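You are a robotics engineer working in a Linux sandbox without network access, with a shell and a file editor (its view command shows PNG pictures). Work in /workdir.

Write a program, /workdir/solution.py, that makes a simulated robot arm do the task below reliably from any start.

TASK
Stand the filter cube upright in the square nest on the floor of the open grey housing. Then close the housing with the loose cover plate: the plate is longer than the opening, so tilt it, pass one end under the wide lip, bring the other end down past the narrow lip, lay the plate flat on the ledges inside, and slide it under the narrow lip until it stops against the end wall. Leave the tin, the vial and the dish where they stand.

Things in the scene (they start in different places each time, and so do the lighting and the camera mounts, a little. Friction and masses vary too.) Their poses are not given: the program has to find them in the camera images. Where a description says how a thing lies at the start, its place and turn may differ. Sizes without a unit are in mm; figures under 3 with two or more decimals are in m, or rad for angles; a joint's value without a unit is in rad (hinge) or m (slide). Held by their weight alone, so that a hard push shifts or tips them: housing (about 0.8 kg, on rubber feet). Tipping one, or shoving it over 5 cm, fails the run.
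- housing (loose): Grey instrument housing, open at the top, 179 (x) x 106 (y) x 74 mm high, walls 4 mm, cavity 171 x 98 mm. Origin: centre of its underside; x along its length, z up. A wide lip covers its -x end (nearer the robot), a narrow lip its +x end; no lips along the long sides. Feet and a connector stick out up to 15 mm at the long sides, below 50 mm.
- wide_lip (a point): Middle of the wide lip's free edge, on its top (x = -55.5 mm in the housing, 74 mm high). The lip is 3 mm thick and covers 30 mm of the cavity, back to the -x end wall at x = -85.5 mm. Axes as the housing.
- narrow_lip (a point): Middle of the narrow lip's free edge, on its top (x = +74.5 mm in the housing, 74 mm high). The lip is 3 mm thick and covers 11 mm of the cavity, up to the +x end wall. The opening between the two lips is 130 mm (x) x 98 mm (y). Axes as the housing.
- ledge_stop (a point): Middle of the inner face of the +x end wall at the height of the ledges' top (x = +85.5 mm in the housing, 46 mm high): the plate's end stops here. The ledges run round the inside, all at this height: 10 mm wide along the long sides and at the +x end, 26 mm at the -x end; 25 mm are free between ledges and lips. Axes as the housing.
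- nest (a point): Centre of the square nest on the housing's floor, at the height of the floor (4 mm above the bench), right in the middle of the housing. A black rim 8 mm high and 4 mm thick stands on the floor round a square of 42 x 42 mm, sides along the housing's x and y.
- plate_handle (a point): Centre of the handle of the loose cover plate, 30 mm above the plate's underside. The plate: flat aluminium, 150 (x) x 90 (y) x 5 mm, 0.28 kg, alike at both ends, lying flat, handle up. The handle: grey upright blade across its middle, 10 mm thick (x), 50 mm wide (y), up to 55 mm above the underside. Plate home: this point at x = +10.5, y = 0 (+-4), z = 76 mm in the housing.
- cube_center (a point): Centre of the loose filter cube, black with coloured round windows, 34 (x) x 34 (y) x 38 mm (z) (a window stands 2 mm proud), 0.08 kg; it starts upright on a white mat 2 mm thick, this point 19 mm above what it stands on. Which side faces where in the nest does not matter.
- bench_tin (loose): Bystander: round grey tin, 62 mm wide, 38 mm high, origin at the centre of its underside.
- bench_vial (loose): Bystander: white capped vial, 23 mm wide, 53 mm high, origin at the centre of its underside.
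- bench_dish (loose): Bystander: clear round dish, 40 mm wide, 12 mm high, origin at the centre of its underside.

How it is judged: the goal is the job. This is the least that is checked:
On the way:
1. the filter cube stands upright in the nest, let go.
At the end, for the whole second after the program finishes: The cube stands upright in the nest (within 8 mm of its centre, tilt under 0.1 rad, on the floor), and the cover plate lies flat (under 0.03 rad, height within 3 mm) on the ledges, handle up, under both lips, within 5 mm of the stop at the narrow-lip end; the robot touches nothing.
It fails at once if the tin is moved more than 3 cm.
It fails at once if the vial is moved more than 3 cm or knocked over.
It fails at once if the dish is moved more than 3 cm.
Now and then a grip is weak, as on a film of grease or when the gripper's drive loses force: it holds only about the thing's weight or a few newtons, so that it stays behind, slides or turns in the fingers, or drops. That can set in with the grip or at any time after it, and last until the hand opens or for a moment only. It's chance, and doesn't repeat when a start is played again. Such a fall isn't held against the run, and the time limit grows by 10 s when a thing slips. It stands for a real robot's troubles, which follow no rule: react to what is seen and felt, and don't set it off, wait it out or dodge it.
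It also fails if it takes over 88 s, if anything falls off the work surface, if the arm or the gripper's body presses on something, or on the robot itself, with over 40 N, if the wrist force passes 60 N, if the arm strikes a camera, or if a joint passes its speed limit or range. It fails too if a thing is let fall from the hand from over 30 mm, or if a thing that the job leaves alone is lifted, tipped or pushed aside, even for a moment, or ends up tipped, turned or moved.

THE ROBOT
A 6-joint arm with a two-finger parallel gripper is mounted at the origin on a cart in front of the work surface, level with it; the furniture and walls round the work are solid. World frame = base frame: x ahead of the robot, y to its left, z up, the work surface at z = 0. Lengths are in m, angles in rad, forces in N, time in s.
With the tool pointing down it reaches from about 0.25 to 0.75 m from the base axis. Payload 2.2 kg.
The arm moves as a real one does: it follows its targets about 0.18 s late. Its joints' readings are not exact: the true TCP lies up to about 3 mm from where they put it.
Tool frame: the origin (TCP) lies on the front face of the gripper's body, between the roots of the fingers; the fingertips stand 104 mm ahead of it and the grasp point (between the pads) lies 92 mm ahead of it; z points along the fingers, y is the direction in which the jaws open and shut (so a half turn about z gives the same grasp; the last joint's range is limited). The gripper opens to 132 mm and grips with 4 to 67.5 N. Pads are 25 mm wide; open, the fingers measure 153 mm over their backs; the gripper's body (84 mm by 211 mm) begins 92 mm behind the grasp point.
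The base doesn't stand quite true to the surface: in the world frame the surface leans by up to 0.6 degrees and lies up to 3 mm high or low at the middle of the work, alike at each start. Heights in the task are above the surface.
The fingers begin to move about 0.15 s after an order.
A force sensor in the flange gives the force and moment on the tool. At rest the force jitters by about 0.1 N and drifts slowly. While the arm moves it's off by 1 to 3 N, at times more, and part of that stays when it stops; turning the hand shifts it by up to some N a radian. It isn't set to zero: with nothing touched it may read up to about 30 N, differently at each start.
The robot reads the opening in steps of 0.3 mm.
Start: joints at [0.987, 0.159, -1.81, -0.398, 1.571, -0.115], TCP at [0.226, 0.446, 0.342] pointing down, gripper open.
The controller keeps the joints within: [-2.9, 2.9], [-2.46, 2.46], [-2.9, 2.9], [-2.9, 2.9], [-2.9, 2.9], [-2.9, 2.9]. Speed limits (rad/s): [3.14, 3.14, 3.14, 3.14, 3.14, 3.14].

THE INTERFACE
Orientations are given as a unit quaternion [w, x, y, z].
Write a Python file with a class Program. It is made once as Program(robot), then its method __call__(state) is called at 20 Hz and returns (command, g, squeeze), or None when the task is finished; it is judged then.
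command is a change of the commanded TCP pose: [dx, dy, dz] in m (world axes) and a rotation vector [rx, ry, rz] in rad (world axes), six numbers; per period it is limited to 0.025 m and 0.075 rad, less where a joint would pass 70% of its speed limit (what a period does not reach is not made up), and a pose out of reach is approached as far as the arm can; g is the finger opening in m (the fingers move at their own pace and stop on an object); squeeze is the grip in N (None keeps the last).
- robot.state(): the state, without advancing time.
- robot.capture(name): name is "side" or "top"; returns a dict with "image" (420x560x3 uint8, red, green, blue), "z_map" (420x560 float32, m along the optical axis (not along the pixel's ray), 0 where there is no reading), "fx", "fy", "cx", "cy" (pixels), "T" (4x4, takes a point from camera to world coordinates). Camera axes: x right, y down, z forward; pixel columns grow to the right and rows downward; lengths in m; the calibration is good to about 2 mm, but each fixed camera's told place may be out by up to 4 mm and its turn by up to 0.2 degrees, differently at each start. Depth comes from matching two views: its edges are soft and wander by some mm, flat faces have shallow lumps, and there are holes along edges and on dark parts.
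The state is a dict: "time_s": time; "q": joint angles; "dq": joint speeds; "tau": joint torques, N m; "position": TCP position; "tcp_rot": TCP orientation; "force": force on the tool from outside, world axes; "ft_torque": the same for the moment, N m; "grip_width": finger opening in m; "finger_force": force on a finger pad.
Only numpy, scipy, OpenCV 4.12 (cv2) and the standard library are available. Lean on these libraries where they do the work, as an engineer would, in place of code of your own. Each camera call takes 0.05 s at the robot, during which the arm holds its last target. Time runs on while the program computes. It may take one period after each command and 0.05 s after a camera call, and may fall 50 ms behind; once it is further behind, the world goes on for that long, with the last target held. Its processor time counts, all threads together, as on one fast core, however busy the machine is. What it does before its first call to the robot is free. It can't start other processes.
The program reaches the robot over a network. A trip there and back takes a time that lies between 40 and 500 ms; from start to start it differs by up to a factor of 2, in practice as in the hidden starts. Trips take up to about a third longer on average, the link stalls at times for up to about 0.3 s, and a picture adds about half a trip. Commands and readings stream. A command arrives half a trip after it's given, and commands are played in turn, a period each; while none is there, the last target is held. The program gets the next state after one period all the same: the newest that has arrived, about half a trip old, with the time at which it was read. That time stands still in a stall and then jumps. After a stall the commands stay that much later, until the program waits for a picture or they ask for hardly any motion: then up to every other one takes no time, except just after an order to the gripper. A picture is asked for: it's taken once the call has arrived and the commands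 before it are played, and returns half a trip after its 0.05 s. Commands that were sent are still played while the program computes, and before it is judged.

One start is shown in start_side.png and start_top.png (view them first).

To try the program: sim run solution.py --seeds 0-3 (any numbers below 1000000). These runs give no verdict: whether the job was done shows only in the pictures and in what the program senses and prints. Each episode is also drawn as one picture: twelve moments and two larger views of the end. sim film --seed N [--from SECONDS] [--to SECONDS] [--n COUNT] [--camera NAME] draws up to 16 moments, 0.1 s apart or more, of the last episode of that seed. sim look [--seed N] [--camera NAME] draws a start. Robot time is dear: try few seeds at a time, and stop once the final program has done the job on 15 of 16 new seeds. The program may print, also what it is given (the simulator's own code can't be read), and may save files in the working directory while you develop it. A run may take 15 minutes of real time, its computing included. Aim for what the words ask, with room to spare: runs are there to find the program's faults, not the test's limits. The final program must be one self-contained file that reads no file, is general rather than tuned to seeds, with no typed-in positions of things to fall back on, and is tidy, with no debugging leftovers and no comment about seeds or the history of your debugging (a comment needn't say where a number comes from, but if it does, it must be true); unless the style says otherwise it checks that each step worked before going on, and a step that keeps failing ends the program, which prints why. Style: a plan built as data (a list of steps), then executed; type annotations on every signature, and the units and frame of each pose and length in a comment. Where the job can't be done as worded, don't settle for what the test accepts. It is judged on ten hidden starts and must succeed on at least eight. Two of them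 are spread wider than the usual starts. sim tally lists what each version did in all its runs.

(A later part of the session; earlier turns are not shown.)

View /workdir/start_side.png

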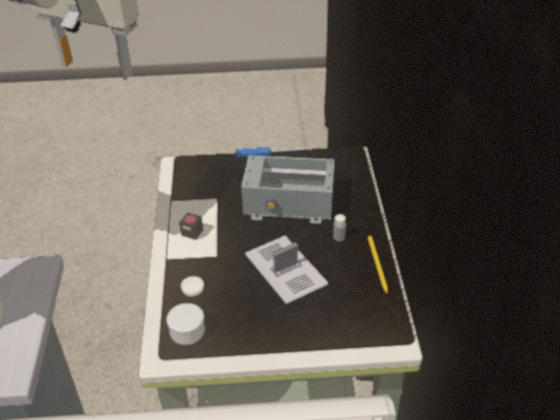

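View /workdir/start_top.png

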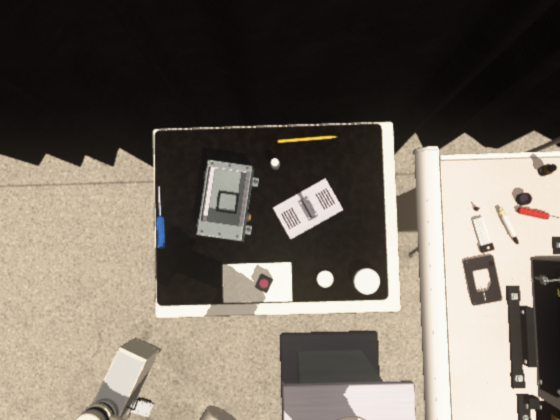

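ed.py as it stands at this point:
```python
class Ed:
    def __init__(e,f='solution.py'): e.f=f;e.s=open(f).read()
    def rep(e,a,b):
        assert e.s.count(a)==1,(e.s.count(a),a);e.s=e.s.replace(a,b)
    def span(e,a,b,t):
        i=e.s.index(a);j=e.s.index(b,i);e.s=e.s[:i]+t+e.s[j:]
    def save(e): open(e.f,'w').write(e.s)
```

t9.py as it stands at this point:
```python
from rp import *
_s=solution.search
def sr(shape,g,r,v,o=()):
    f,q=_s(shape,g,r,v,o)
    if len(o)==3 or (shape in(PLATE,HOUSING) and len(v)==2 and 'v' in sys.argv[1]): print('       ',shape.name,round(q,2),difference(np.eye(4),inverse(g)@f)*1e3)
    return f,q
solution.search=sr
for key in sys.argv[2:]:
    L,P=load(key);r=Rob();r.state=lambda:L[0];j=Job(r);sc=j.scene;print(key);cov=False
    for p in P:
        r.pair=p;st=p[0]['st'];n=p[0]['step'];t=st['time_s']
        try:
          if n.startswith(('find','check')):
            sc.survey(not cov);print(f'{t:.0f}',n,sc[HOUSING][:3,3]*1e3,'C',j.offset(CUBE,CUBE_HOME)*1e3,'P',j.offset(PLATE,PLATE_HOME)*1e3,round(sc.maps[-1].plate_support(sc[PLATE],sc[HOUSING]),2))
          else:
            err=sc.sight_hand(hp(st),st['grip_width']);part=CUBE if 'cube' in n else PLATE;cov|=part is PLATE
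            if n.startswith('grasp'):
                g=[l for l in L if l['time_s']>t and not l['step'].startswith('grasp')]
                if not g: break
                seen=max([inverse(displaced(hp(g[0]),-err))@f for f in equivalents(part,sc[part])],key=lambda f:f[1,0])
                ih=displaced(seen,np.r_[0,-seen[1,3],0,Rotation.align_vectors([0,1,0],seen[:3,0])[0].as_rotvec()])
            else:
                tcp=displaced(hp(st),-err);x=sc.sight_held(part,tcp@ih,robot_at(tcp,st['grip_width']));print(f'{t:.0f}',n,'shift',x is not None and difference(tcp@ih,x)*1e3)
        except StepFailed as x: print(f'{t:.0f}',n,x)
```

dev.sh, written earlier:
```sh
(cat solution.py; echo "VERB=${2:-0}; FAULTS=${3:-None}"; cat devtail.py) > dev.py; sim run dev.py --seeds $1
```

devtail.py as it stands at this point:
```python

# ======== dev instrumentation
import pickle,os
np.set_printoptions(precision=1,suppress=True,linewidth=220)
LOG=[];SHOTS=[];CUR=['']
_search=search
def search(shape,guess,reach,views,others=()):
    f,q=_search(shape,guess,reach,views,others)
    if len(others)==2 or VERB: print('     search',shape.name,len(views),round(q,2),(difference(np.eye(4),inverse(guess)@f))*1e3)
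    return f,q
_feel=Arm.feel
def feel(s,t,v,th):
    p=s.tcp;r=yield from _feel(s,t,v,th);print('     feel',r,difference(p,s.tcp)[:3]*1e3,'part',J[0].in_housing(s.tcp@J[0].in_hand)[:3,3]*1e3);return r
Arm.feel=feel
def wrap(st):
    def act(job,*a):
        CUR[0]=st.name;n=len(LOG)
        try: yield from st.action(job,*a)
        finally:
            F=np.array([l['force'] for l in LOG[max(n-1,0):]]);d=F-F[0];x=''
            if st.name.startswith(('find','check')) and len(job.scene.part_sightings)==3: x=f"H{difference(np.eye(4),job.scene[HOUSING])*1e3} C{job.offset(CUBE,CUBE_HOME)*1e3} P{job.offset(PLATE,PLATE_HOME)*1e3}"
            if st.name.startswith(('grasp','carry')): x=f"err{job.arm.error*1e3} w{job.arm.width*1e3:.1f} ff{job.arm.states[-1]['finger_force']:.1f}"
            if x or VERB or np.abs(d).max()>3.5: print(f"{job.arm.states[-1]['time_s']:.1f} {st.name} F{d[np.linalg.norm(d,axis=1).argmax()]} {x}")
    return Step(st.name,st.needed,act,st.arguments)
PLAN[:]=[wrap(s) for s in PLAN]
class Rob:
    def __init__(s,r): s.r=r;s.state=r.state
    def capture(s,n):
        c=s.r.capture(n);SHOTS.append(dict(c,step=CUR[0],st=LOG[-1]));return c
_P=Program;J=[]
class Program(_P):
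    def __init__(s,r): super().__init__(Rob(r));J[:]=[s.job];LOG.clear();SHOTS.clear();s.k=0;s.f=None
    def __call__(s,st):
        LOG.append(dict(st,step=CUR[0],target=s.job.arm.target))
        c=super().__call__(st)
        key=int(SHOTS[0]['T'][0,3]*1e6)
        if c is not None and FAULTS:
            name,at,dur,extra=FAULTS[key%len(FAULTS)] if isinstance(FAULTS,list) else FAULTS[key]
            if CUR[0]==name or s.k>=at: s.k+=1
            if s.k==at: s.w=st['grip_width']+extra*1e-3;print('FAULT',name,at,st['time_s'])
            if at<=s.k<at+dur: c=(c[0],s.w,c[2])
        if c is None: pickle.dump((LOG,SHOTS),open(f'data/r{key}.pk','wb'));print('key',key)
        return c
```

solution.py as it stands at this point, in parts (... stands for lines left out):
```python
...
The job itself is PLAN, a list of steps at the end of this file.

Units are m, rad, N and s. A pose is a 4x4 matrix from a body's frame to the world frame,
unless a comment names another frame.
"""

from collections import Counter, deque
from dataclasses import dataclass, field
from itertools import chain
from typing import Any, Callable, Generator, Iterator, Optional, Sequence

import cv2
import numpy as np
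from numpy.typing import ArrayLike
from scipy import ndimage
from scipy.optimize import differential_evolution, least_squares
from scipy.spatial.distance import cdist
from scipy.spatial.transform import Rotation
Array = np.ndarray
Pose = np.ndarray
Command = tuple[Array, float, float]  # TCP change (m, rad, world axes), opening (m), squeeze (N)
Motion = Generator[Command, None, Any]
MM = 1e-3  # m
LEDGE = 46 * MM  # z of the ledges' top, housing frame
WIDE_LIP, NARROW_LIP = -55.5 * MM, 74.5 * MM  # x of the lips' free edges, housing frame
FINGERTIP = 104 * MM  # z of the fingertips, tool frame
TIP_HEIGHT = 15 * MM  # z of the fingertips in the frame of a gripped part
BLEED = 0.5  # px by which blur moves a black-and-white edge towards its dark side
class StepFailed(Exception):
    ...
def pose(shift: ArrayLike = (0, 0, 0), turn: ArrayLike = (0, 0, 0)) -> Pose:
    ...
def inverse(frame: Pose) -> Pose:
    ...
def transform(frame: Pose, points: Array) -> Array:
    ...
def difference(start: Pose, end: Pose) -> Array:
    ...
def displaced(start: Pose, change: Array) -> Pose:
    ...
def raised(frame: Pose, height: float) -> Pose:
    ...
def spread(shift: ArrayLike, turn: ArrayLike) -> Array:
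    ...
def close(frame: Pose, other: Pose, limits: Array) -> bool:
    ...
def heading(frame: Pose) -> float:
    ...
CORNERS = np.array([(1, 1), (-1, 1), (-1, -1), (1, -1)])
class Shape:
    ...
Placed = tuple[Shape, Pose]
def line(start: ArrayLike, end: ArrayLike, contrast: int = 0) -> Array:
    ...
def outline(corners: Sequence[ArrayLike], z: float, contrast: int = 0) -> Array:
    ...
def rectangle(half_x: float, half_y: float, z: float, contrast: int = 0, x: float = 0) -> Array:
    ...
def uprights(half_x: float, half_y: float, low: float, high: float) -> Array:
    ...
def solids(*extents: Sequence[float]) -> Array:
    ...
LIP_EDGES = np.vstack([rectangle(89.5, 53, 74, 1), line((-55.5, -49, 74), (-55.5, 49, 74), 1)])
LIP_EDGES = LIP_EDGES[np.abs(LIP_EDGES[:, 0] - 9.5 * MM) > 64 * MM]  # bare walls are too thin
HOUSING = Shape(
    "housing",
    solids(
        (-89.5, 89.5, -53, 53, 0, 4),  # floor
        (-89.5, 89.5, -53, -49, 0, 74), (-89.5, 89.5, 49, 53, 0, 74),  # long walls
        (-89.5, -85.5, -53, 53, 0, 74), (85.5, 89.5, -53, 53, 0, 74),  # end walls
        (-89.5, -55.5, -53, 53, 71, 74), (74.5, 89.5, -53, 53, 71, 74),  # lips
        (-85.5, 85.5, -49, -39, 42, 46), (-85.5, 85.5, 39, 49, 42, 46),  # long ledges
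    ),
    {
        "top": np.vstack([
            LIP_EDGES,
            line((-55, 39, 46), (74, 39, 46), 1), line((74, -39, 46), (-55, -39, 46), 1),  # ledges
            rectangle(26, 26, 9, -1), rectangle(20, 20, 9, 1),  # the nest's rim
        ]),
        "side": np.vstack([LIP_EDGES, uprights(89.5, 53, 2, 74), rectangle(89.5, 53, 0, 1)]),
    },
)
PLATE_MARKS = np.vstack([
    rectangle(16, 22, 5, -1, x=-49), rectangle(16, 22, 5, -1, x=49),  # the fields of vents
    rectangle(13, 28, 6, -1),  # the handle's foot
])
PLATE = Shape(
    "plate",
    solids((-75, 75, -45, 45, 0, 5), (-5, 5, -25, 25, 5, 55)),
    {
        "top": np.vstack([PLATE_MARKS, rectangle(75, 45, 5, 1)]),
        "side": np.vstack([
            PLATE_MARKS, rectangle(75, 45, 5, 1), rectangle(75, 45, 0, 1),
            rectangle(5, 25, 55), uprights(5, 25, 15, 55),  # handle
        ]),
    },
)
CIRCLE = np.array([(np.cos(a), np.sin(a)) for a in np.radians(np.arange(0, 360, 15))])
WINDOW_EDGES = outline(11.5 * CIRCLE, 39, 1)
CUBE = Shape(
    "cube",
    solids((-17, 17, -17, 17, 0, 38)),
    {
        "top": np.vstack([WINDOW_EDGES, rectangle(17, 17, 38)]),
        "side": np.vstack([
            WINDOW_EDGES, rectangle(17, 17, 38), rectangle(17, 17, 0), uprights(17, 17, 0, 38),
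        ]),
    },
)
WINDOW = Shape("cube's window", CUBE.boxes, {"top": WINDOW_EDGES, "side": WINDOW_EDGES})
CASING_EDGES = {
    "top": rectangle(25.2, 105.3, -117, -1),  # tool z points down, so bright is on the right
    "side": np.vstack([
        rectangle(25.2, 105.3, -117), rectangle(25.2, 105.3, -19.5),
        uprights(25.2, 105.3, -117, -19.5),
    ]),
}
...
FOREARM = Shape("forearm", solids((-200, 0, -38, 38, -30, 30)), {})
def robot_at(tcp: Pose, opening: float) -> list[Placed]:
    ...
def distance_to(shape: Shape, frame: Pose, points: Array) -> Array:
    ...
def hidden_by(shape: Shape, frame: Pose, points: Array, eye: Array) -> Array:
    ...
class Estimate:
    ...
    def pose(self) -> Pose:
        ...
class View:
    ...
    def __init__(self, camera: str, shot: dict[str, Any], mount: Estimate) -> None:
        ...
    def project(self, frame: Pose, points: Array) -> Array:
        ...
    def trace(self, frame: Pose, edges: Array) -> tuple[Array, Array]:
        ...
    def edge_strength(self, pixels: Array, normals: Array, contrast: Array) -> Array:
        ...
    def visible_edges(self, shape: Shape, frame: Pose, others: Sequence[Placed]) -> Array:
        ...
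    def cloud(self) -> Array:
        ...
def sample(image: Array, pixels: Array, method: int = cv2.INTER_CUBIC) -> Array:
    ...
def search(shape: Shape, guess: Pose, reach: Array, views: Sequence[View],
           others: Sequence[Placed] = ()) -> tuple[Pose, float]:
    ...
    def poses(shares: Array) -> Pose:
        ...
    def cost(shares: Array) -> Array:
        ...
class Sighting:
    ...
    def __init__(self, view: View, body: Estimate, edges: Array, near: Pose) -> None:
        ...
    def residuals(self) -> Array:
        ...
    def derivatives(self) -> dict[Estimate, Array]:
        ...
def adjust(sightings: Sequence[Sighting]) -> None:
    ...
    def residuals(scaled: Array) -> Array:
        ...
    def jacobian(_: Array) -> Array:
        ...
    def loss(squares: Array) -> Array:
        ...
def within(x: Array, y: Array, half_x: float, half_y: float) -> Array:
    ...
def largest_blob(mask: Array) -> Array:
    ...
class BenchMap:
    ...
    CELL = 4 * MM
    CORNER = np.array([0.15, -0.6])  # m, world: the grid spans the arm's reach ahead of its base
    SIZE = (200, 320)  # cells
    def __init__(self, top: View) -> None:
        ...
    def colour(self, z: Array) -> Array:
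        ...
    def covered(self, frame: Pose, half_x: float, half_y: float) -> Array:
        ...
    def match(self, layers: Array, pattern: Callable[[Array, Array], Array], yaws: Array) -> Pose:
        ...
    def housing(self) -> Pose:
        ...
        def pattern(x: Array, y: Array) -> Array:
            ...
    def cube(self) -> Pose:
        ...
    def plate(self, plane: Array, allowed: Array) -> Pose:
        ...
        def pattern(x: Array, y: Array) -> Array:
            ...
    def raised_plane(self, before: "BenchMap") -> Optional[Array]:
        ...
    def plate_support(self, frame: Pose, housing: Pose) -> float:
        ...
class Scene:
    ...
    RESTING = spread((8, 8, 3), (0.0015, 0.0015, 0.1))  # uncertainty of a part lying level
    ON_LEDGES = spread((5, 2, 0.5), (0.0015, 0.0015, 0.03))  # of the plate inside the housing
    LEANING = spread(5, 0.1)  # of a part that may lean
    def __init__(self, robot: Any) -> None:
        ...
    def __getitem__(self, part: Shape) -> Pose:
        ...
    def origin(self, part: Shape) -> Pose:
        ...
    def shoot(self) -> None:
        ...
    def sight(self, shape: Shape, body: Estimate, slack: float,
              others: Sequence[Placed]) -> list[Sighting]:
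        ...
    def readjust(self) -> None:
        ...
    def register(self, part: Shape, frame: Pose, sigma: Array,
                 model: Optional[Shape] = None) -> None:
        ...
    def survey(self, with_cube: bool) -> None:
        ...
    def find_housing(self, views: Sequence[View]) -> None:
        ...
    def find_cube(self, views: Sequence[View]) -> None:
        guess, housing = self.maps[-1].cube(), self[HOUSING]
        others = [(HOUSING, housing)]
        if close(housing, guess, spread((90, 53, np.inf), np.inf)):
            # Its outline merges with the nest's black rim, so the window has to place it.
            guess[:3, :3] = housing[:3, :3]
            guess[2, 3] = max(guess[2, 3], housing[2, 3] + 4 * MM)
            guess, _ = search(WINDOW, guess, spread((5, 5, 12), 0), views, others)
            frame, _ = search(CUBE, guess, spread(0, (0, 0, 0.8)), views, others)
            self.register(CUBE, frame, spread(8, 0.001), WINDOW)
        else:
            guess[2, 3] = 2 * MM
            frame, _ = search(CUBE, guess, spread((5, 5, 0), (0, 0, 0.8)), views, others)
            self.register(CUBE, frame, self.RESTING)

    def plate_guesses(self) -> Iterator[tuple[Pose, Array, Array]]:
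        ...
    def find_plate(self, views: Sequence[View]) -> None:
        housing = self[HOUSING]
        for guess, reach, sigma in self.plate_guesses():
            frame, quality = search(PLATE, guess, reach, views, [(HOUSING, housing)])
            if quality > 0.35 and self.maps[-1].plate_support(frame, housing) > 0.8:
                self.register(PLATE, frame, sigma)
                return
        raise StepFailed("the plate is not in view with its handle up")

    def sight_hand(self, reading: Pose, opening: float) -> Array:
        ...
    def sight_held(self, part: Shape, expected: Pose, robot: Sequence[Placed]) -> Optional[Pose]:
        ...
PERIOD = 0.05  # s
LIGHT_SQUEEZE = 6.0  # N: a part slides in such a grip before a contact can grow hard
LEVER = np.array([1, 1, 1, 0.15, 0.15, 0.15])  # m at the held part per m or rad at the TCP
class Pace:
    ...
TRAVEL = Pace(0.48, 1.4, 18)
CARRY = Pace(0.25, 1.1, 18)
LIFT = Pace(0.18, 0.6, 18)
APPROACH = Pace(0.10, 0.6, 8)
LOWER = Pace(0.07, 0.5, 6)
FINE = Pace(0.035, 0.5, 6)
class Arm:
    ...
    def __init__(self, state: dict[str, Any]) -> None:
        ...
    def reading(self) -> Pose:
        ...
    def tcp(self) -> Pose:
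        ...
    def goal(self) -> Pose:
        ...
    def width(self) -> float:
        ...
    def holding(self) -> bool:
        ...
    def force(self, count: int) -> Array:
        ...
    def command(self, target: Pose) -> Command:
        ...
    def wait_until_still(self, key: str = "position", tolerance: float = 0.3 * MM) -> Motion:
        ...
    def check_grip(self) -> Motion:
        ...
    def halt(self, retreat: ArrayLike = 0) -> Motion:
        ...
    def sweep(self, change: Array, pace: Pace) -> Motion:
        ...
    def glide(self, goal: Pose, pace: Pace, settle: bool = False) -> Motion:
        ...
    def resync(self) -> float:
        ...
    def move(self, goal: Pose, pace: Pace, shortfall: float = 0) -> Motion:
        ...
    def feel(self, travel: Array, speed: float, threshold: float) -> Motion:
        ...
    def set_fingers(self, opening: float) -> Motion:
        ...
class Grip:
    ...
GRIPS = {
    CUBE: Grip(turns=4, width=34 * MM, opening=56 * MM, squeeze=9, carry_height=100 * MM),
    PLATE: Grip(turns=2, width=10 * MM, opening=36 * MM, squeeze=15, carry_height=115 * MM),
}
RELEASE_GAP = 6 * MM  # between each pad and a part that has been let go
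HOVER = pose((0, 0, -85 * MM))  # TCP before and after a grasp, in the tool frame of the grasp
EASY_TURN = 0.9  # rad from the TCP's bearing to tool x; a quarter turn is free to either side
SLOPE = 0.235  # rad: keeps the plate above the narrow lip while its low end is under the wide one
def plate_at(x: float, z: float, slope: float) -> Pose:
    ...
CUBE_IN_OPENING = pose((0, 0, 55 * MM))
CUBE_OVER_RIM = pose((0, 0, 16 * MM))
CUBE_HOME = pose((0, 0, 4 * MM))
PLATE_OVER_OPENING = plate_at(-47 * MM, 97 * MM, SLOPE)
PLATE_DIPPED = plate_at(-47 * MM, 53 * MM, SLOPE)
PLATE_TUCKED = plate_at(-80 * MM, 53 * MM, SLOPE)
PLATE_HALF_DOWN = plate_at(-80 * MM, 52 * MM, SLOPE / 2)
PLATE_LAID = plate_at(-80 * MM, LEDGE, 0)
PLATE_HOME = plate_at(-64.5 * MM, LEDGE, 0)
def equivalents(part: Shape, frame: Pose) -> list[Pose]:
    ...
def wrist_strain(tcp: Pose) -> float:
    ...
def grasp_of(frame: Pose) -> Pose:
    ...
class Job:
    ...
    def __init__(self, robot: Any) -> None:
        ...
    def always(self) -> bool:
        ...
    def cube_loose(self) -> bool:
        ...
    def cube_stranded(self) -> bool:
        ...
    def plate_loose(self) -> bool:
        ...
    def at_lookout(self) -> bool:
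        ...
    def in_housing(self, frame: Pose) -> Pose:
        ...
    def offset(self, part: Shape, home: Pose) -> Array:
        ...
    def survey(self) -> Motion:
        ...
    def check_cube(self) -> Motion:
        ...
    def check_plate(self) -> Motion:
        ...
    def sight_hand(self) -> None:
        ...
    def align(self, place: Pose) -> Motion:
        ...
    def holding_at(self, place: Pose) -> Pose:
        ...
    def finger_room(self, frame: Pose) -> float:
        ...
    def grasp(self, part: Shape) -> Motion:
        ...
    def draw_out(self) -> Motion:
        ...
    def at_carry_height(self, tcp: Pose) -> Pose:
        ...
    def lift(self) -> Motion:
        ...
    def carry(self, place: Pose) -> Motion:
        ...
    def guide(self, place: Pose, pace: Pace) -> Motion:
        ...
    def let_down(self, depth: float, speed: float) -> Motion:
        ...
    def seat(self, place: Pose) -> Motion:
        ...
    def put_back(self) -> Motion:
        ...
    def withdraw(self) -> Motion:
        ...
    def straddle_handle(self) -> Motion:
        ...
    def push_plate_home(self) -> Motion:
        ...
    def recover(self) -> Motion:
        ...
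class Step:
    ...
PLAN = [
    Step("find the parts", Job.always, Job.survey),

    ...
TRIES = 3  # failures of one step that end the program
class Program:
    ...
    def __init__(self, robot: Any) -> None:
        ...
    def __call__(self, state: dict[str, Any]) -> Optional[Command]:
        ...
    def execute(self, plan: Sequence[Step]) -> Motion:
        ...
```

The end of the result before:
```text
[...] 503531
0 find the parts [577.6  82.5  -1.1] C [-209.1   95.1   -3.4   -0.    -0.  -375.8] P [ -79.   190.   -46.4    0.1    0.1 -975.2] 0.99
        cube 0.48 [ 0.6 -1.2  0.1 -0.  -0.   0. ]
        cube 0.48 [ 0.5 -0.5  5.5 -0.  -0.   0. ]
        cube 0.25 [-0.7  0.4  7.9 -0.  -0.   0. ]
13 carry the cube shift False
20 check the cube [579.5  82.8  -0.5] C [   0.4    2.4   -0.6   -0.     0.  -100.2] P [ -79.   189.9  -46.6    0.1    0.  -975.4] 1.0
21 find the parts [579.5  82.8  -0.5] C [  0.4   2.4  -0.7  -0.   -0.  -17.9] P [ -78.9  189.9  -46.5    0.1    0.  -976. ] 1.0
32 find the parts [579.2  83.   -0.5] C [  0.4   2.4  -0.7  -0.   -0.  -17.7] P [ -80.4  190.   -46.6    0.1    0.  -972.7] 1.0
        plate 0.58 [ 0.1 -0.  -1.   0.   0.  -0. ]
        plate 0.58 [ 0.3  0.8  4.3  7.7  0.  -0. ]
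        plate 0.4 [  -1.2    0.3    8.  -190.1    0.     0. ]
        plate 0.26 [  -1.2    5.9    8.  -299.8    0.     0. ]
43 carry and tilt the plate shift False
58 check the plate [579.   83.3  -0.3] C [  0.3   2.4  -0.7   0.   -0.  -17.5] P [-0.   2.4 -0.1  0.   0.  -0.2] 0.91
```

```bash
cd /workdir; python3 - <<'E'
from ed import Ed
e=Ed()
e.rep("dataclass, field","dataclass, field, replace")
e.rep("11.5 * CIRCLE, 39","11.5 * CIRCLE, 38");e.rep("housing) > 0.8:","housing) > 0.7:")
e.rep("""            guess[2, 3] = max(guess[2, 3], housing[2, 3] + 4 * MM)
            guess, _ = search(WINDOW, guess, spread((5, 5, 12), 0), views, others)
""","""            guess[2, 3] = max(guess[2, 3], housing[2, 3] + 8 * MM)
            for reach in (spread((4, 4, 12), 0), spread((3, 3, 4), 0)):
                guess, _ = search(WINDOW, guess, reach, views, others)
""")
e.rep("tol=0.02","tol=0.01")
e.save()
e=Ed('devtail.py')
e.rep("if len(others)==2 or VERB:","if len(others)==3: Q.append(round(q,2))\n    if VERB:")
e.rep("LOG=[];","Q=[];LOG=[];")
e.rep("('grasp','carry')): x=f\"","('grasp','align')): x=f\"{Q} ")
e.rep("CUR[0]=st.name;","CUR[0]=st.name;Q.clear();")
e.rep("np.abs(d).max()>3.5","np.abs(d).max()>(8 if st.name.startswith('lift') else 4)")
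e.rep("if c is None: pickle.dump((LOG,SHOTS),open(f'data/r{key}.pk','wb'));print('key',key)","if c is None or (st['time_s']>87 and not s.f): s.f=1;pickle.dump((LOG,SHOTS),open(f'data/r{key}.pk','wb'));print('key',key)")
e.save()
E
OMP_NUM_THREADS=1 python3 t9.py q 499497 501749 501734 503531 | grep -v "^   " | cut -c1-90; for k in 499497 501749 501734 503531; do cp data/r$k.pk data/rold$k.pk; done; bash dev.sh 3-6
```

```text
499497
0 find the parts [544.2  26.   -0.4] C [-160.6  139.1   -3.     0.    -0.1  306.4] P [ 15.
13 carry the cube shift False
21 check the cube [541.6  25.6  -0.3] C [   0.7   -0.9    0.1    0.    -0.  -133.1] P [ 15
34 carry and tilt the plate shift False
51 check the plate [541.5  26.   -0.5] C [   0.7   -0.9    0.1    0.    -0.  -132.6] P [-0
501749
0 find the parts [550.5 326.4  -1.4] C [-165.7 -110.2   -2.3   -0.1    0.    16.6] P [ -36
13 carry the cube shift False
21 check the cube [549.9 325.7  -0.6] C [ -0.1   1.5  -0.1  -0.    0.  -30. ] P [ -36.6 -2
22 find the parts [549.9 325.7  -0.6] C [ 0.   1.6 -0.1 -0.   0.   0. ] P [ -36.6 -253.5  
34 carry the cube shift False
43 find the parts [545.2 324.6  -0.9] C [  9.7   7.8   7.   -0.1   0.  -36.9] P [ -29.6 -2
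54 carry the cube shift False
61 check the cube [545.1 324.7  -1. ] C [   1.4   -0.3   -0.3   -0.     0.  -133.1] P [ -2
63 find the parts [545.1 324.7  -1. ] C [   1.6   -0.2   -0.4   -0.     0.  -624.4] P [ -2
74 carry the cube shift False
83 check the cube [545.  324.4  -0.9] C [ 0.2 -3.   4.1  0.  -0.  -0. ] P [ -29.6 -253.5  
501734
0 find the parts [579.1 288.   -1.1] C [-191.9  -70.2   -2.4    0.1   -0.1   67.8] P [  17
12 carry the cube shift False
20 find the parts [577.6 291.7  -0.7] C [  1.2   1.1  -0.6  -0.   -0.  -44.9] P [  17.6 -2
31 find the parts [577.5 291.8  -0.7] C [-3.6 -0.3 -0.9 -0.   0.  94.9] P [  17.6 -207.7  
43 carry the cube shift False
51 find the parts [560.9 288.2  -1. ] C [ 13.6  12.4   6.9   0.1   0.1 -19.1] P [  36.3 -2
62 carry the cube shift False
69 check the cube [560.9 288.3  -0.9] C [  0.4   2.4  -0.4  -0.    0.  -53.1] P [  36.3 -2
70 find the parts [560.9 288.3  -0.9] C [  0.6   2.2  -0.3  -0.    0.  -53.1] P [  36.3 -2
81 carry and tilt the plate shift False
96 check the plate [560.9 288.1  -0.8] C [  0.6   2.2  -0.3  -0.    0.  -53.5] P [-0.4  1.
503531
0 find the parts [577.6  82.3  -1.3] C [-209.    95.3   -2.8   -0.1   -0.  -372. ] P [ -78
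13 carry the cube shift False
20 check the cube [579.5  82.9  -0.6] C [  0.3   2.3   0.4  -0.   -0.  -84. ] P [ -78.8  1
21 find the parts [579.5  82.9  -0.7] C [  0.4   2.3   0.4  -0.   -0.  -19.2] P [ -78.9  1
32 find the parts [579.1  83.1  -0.6] C [  0.4   2.3   0.4  -0.   -0.  -19. ] P [ -80.4  1
43 carry and tilt the plate shift False
58 check the plate [579.   83.4  -0.4] C [  0.3   2.3   0.4   0.   -0.  -18.7] P [-0.   2.
seed 3: ran (49.13 s, 1.45 s of it while the program computed)
  peaks (forces smoothed over 0.04 s; joint_speed as a share of its limit): {'wrist_N': 10.32, 'joint_speed': 0.41}
  printed:
    0.0 find the parts F[0. 0. 0.] H[579.1 288.   -1.1  -0.2   0.   41. ] C[-191.9  -70.2   -2.4    0.1   -0.1   67.8] P[  17.6 -207.8  -44.8    0.2    0.  -131.5]
    6.5 grasp the cube F[-2.5 -0.3  0.7] [] err[-0.1  0.2  0.1 -0.3  0.1 -0.2] w33.9 ff9.0
    11.9 align the cube F[0. 0. 0.] [0.48, 0.48, 0.27] err[-0.1  0.2  0.  -0.2  0.1 -0.4] w33.9 ff9.0
         feel True [ 0.   0.8 -4.7] part [0.5 1.3 3.2]
    17.2 stand the cube in the nest F[-2.9 -0.7 10.4] 
    19.4 check the cube F[ 3.  -0.9  1.5] H[577.7 291.7  -0.7  -0.2  -0.   40.5] C[ 1.5  1.9 -0.6 -0.  -0.  -1.1] P[  17.6 -207.7  -45.1    0.2    0.  -131.4]
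    26.7 grasp the plate F[-2.   2.7  0.8] [] err[ 0.3  0.2 -0.3 -0.2  0.4 -0.5] w9.9 ff15.0
    30.9 align the plate F[0. 0. 0.] [0.51, 0.51, 0.42, 0.25] err[-0.6  0.   0.1 -0.1 -0.3 -0.4] w9.9 ff15.0
    35.2 align it under the lip F[0. 0. 0.] [0.48, 0.48, 0.36, 0.26] err[-0.3  0.   0.1 -0.  -0.1 -0.4] w9.9 ff15.0
         feel True [ 1.2  0.5 -4.1] part [-3.1  1.1 45.9]
    41.5 lay the plate on the ledges F[-2.4 -0.7 10.6] 
         feel True [ 2.8  0.1 -0. ] part [16.9  0.5 46.8]
    44.7 slide the plate to the stop F[-9.5  0.4  6.2] 
    45.4 leave the plate F[10.6 -0.4 -7. ] 
    46.9 check the plate F[-0.2 -1.3 -2.5] H[577.4 291.6  -0.5  -0.2   0.   40.1] C[ 1.5  1.9 -0.5  0.  -0.  -0.7] P[-0.4  1.5 -0.6 -0.1 -0.1 -5.8]
    done: the cube is in the nest and the plate is against its stop
    key 501734
seed 4: ran (50.43 s, 1.24 s of it while the program computed)
  peaks (forces smoothed over 0.04 s; joint_speed as a share of its limit): {'wrist_N': 11.2, 'joint_speed': 0.49}
  printed:
    0.0 find the parts F[0. 0. 0.] H[ 577.6   82.3   -1.3    0.1   -0.  -209. ] C[-209.    95.3   -2.8   -0.1   -0.  -372. ] P[ -78.9  190.   -46.4    0.1    0.1 -975.8]
    6.9 grasp the cube F[ 4.5 -1.4  0.6] [] err[ 0.1  0.   0.1 -0.9  0.1 -1.1] w34.2 ff8.9
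    12.8 align the cube F[0. 0. 0.] [0.48, 0.48, 0.26] err[ 0.4  0.3  0.1 -0.3  0.3 -0.5] w34.2 ff8.9
         feel True [ 0.5  0.  -4.2] part [0.9 0.8 3.8]
    17.8 stand the cube in the nest F[-3.7  0.4 11.8] 
    20.3 check the cube F[-3.3  0.4 -0.3] H[ 579.5   82.9   -0.3    0.1    0.  -210.1] C[  2.1   1.7   0.1   0.   -0.  -45. ] P[ -78.8  189.8  -46.6    0.1    0.1 -975.5]
    26.8 grasp the plate F[ 1.4  3.4 -2.5] [] err[-0.4  0.3 -0.  -0.4 -0.1 -0.7] w9.9 ff15.0
    31.8 align the plate F[0. 0. 0.] [0.57, 0.58, 0.42, 0.26] err[-0.   0.3 -0.2 -0.2  0.2 -0.2] w9.9 ff15.0
    36.3 align it under the lip F[0. 0. 0.] [0.58, 0.58, 0.42, 0.2] err[ 0.   0.4 -0.3 -0.3  0.3 -0.3] w9.9 ff15.0
         feel True [ 1.5  0.1 -3.1] part [-2.9  1.1 46.8]
    42.5 lay the plate on the ledges F[-2.  -0.2 12.3] 
         feel True [ 2.9 -0.6 -0. ] part [17.   0.6 46.9]
    45.7 slide the plate to the stop F[-8.7  2.4  6.2] 
    46.5 leave the plate F[ 7.8 -2.1 -8.6] 
    48.2 check the plate F[ 2.6 -4.  -1.1] H[ 579.1   83.4   -0.3    0.1    0.  -210.7] C[  2.    1.5   0.2   0.   -0.  -44.5] P[-0.   0.5  0.  -0.   0.   2.1]
    done: the cube is in the nest and the plate is against its stop
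    key 503531
seed 5: ran (60.73 s, 1.57 s of it while the program computed)
  peaks (forces smoothed over 0.04 s; joint_speed as a share of its limit): {'wrist_N': 12.62, 'joint_speed': 0.42}
  printed:
    0.0 find the parts F[0. 0. 0.] H[ 567.4  300.3    0.     0.1   -0.1 -108.8] C[-141.8  -86.7   -3.5   -0.1    0.1   20.2] P[  33.3 -168.2  -46.6    0.    -0.2  316.4]
    6.2 grasp the cube F[-0.7  2.7 -1. ] [] err[ 0.   0.1  0.  -0.1  0.3 -0.5] w34.4 ff8.8
    11.4 align the cube F[0. 0. 0.] [0.51, 0.51, 0.25] err[-0.1  0.2 -0.3 -0.4  0.  -0.3] w34.4 ff8.8
         feel True [ 0.5  0.1 -4.5] part [0.7 1.  3.4]
    16.5 stand the cube in the nest F[-3.3 -0.3 10.6] 
    18.7 check the cube F[1.5 2.  3.2] H[ 567.5  302.1   -0.2    0.1   -0.1 -109.8] C[  1.4   1.7  -0.3  -0.   -0.  335.5] P[  33.3 -168.3  -46.4    0.    -0.2  317.3]
    25.6 grasp the plate F[2.6 1.9 1.9] [] err[ 0.3  0.1  0.2 -0.5  0.7 -0.4] w9.9 ff15.0
    'lift the plate' failed: the part slipped out of the fingers
    31.1 find the parts F[2.  1.3 3.9] H[ 567.7  302.2   -0.2    0.1   -0.1 -110.1] C[  1.4   1.7  -0.3  -0.   -0.  335.7] P[  29.6 -169.3  -46.5    0.    -0.2  323.3]
    38.1 grasp the plate F[-3.2 -4.4  0.3] [] err[ 0.3  0.1  0.  -0.5  0.6 -0.3] w9.9 ff15.0
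    42.4 align the plate F[0. 0. 0.] [0.47, 0.47, 0.4, 0.27] err[-0.5  0.  -0.1 -0.1 -0.2 -0.4] w9.9 ff15.0
    46.7 align it under the lip F[0. 0. 0.] [0.51, 0.52, 0.37, 0.25] err[-0.4 -0.  -0.  -0.  -0.2 -0.4] w9.9 ff15.0
         feel True [ 1.   0.5 -4.5] part [-3.4  1.3 45.4]
    53.0 lay the plate on the ledges F[-1.7 -1.6 10.6] 
         feel True [ 2.5 -0.1 -0.1] part [16.5  0.6 46.8]
    56.3 slide the plate to the stop F[-9.1 -0.3  6.3] 
    57.1 leave the plate F[ 9.2  0.8 -9. ] 
    58.5 check the plate F[ 0.6 -2.5  1.4] H[ 567.6  301.9    0.1    0.1   -0.  -109.9] C[  1.4   1.7  -0.2   0.   -0.  335.5] P[-0.3  1.6 -1.  -0.1  0.   4.9]
    done: the cube is in the nest and the plate is against its stop
    key 477300
seed 6: ran (49.94 s, 1.57 s of it while the program computed)
  peaks (forces smoothed over 0.04 s; joint_speed as a share of its limit): {'wrist_N': 13.4, 'joint_speed': 0.45}
  printed:
    0.0 find the parts F[0. 0. 0.] H[591.8 115.4   0.    0.1  -0.  -60.1] C[-194.   134.7   -1.7   -0.     0.1  570.7] P[  9.9 216.7 -47.7   0.1  -0.1 927.6]
    6.9 grasp the cube F[-3.8 -0.3  1. ] [] err[-0.1  0.   0.1 -0.5  0.5 -0.4] w35.2 ff8.6
    12.4 align the cube F[0. 0. 0.] [0.57, 0.57, 0.39] err[ 0.1  0.1 -0.4 -0.1  0.4 -0.5] w35.2 ff8.6
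         feel True [ 0.6  0.1 -1.9] part [1.  0.8 5.9]
    17.1 stand the cube in the nest F[-2.6 -0.3 10.1] 
    19.6 check the cube F[ 2.5 -2.   1.2] H[589.7 116.3   0.4   0.1  -0.  -60.8] C[ 1.8  2.2 -0.1 -0.  -0.  -0.1] P[  9.8 216.7 -47.8   0.1   0.  927.3]
    27.0 grasp the plate F[-5.4 -2.5 -1.7] [] err[-0.2  0.1  0.2 -0.7  0.3 -0.6] w9.9 ff15.0
    31.5 align the plate F[0. 0. 0.] [0.62, 0.61, 0.47, 0.31] err[-0.1  0.2 -0.3 -0.   0.3 -0.7] w9.9 ff15.0
    35.9 align it under the lip F[0. 0. 0.] [0.58, 0.57, 0.43, 0.27] err[-0.1  0.1 -0.2  0.   0.2 -0.4] w9.9 ff15.0
         feel True [ 1.5  0.2 -3.6] part [-2.8  0.8 46.3]
    41.9 lay the plate on the ledges F[-3.  -0.3 11.8] 
         feel True [ 2.6 -0.3 -0.1] part [16.6  0.4 46.8]
    45.1 slide the plate to the stop F[-9.4  1.4  7.3] 
    45.8 leave the plate F[10.2 -1.1 -8.1] 
    47.6 check the plate F[ 3.5 -1.7 -3.5] H[589.3 116.9   0.1   0.1   0.  -62. ] C[ 1.8  2.2 -0.1 -0.  -0.1  1.2] P[-0.1  0.4  0.3 -0.1 -0.1 -1.6]
    done: the cube is in the nest and the plate is against its stop
    key 485965
seed 3 drawn, picture: /workdir/pics/film_18_3.png
seed 4 drawn, picture: /workdir/pics/film_18_4.png
seed 5 drawn, picture: /workdir/pics/film_18_5.png
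seed 6 drawn, picture: /workdir/pics/film_18_6.png
4 run
```

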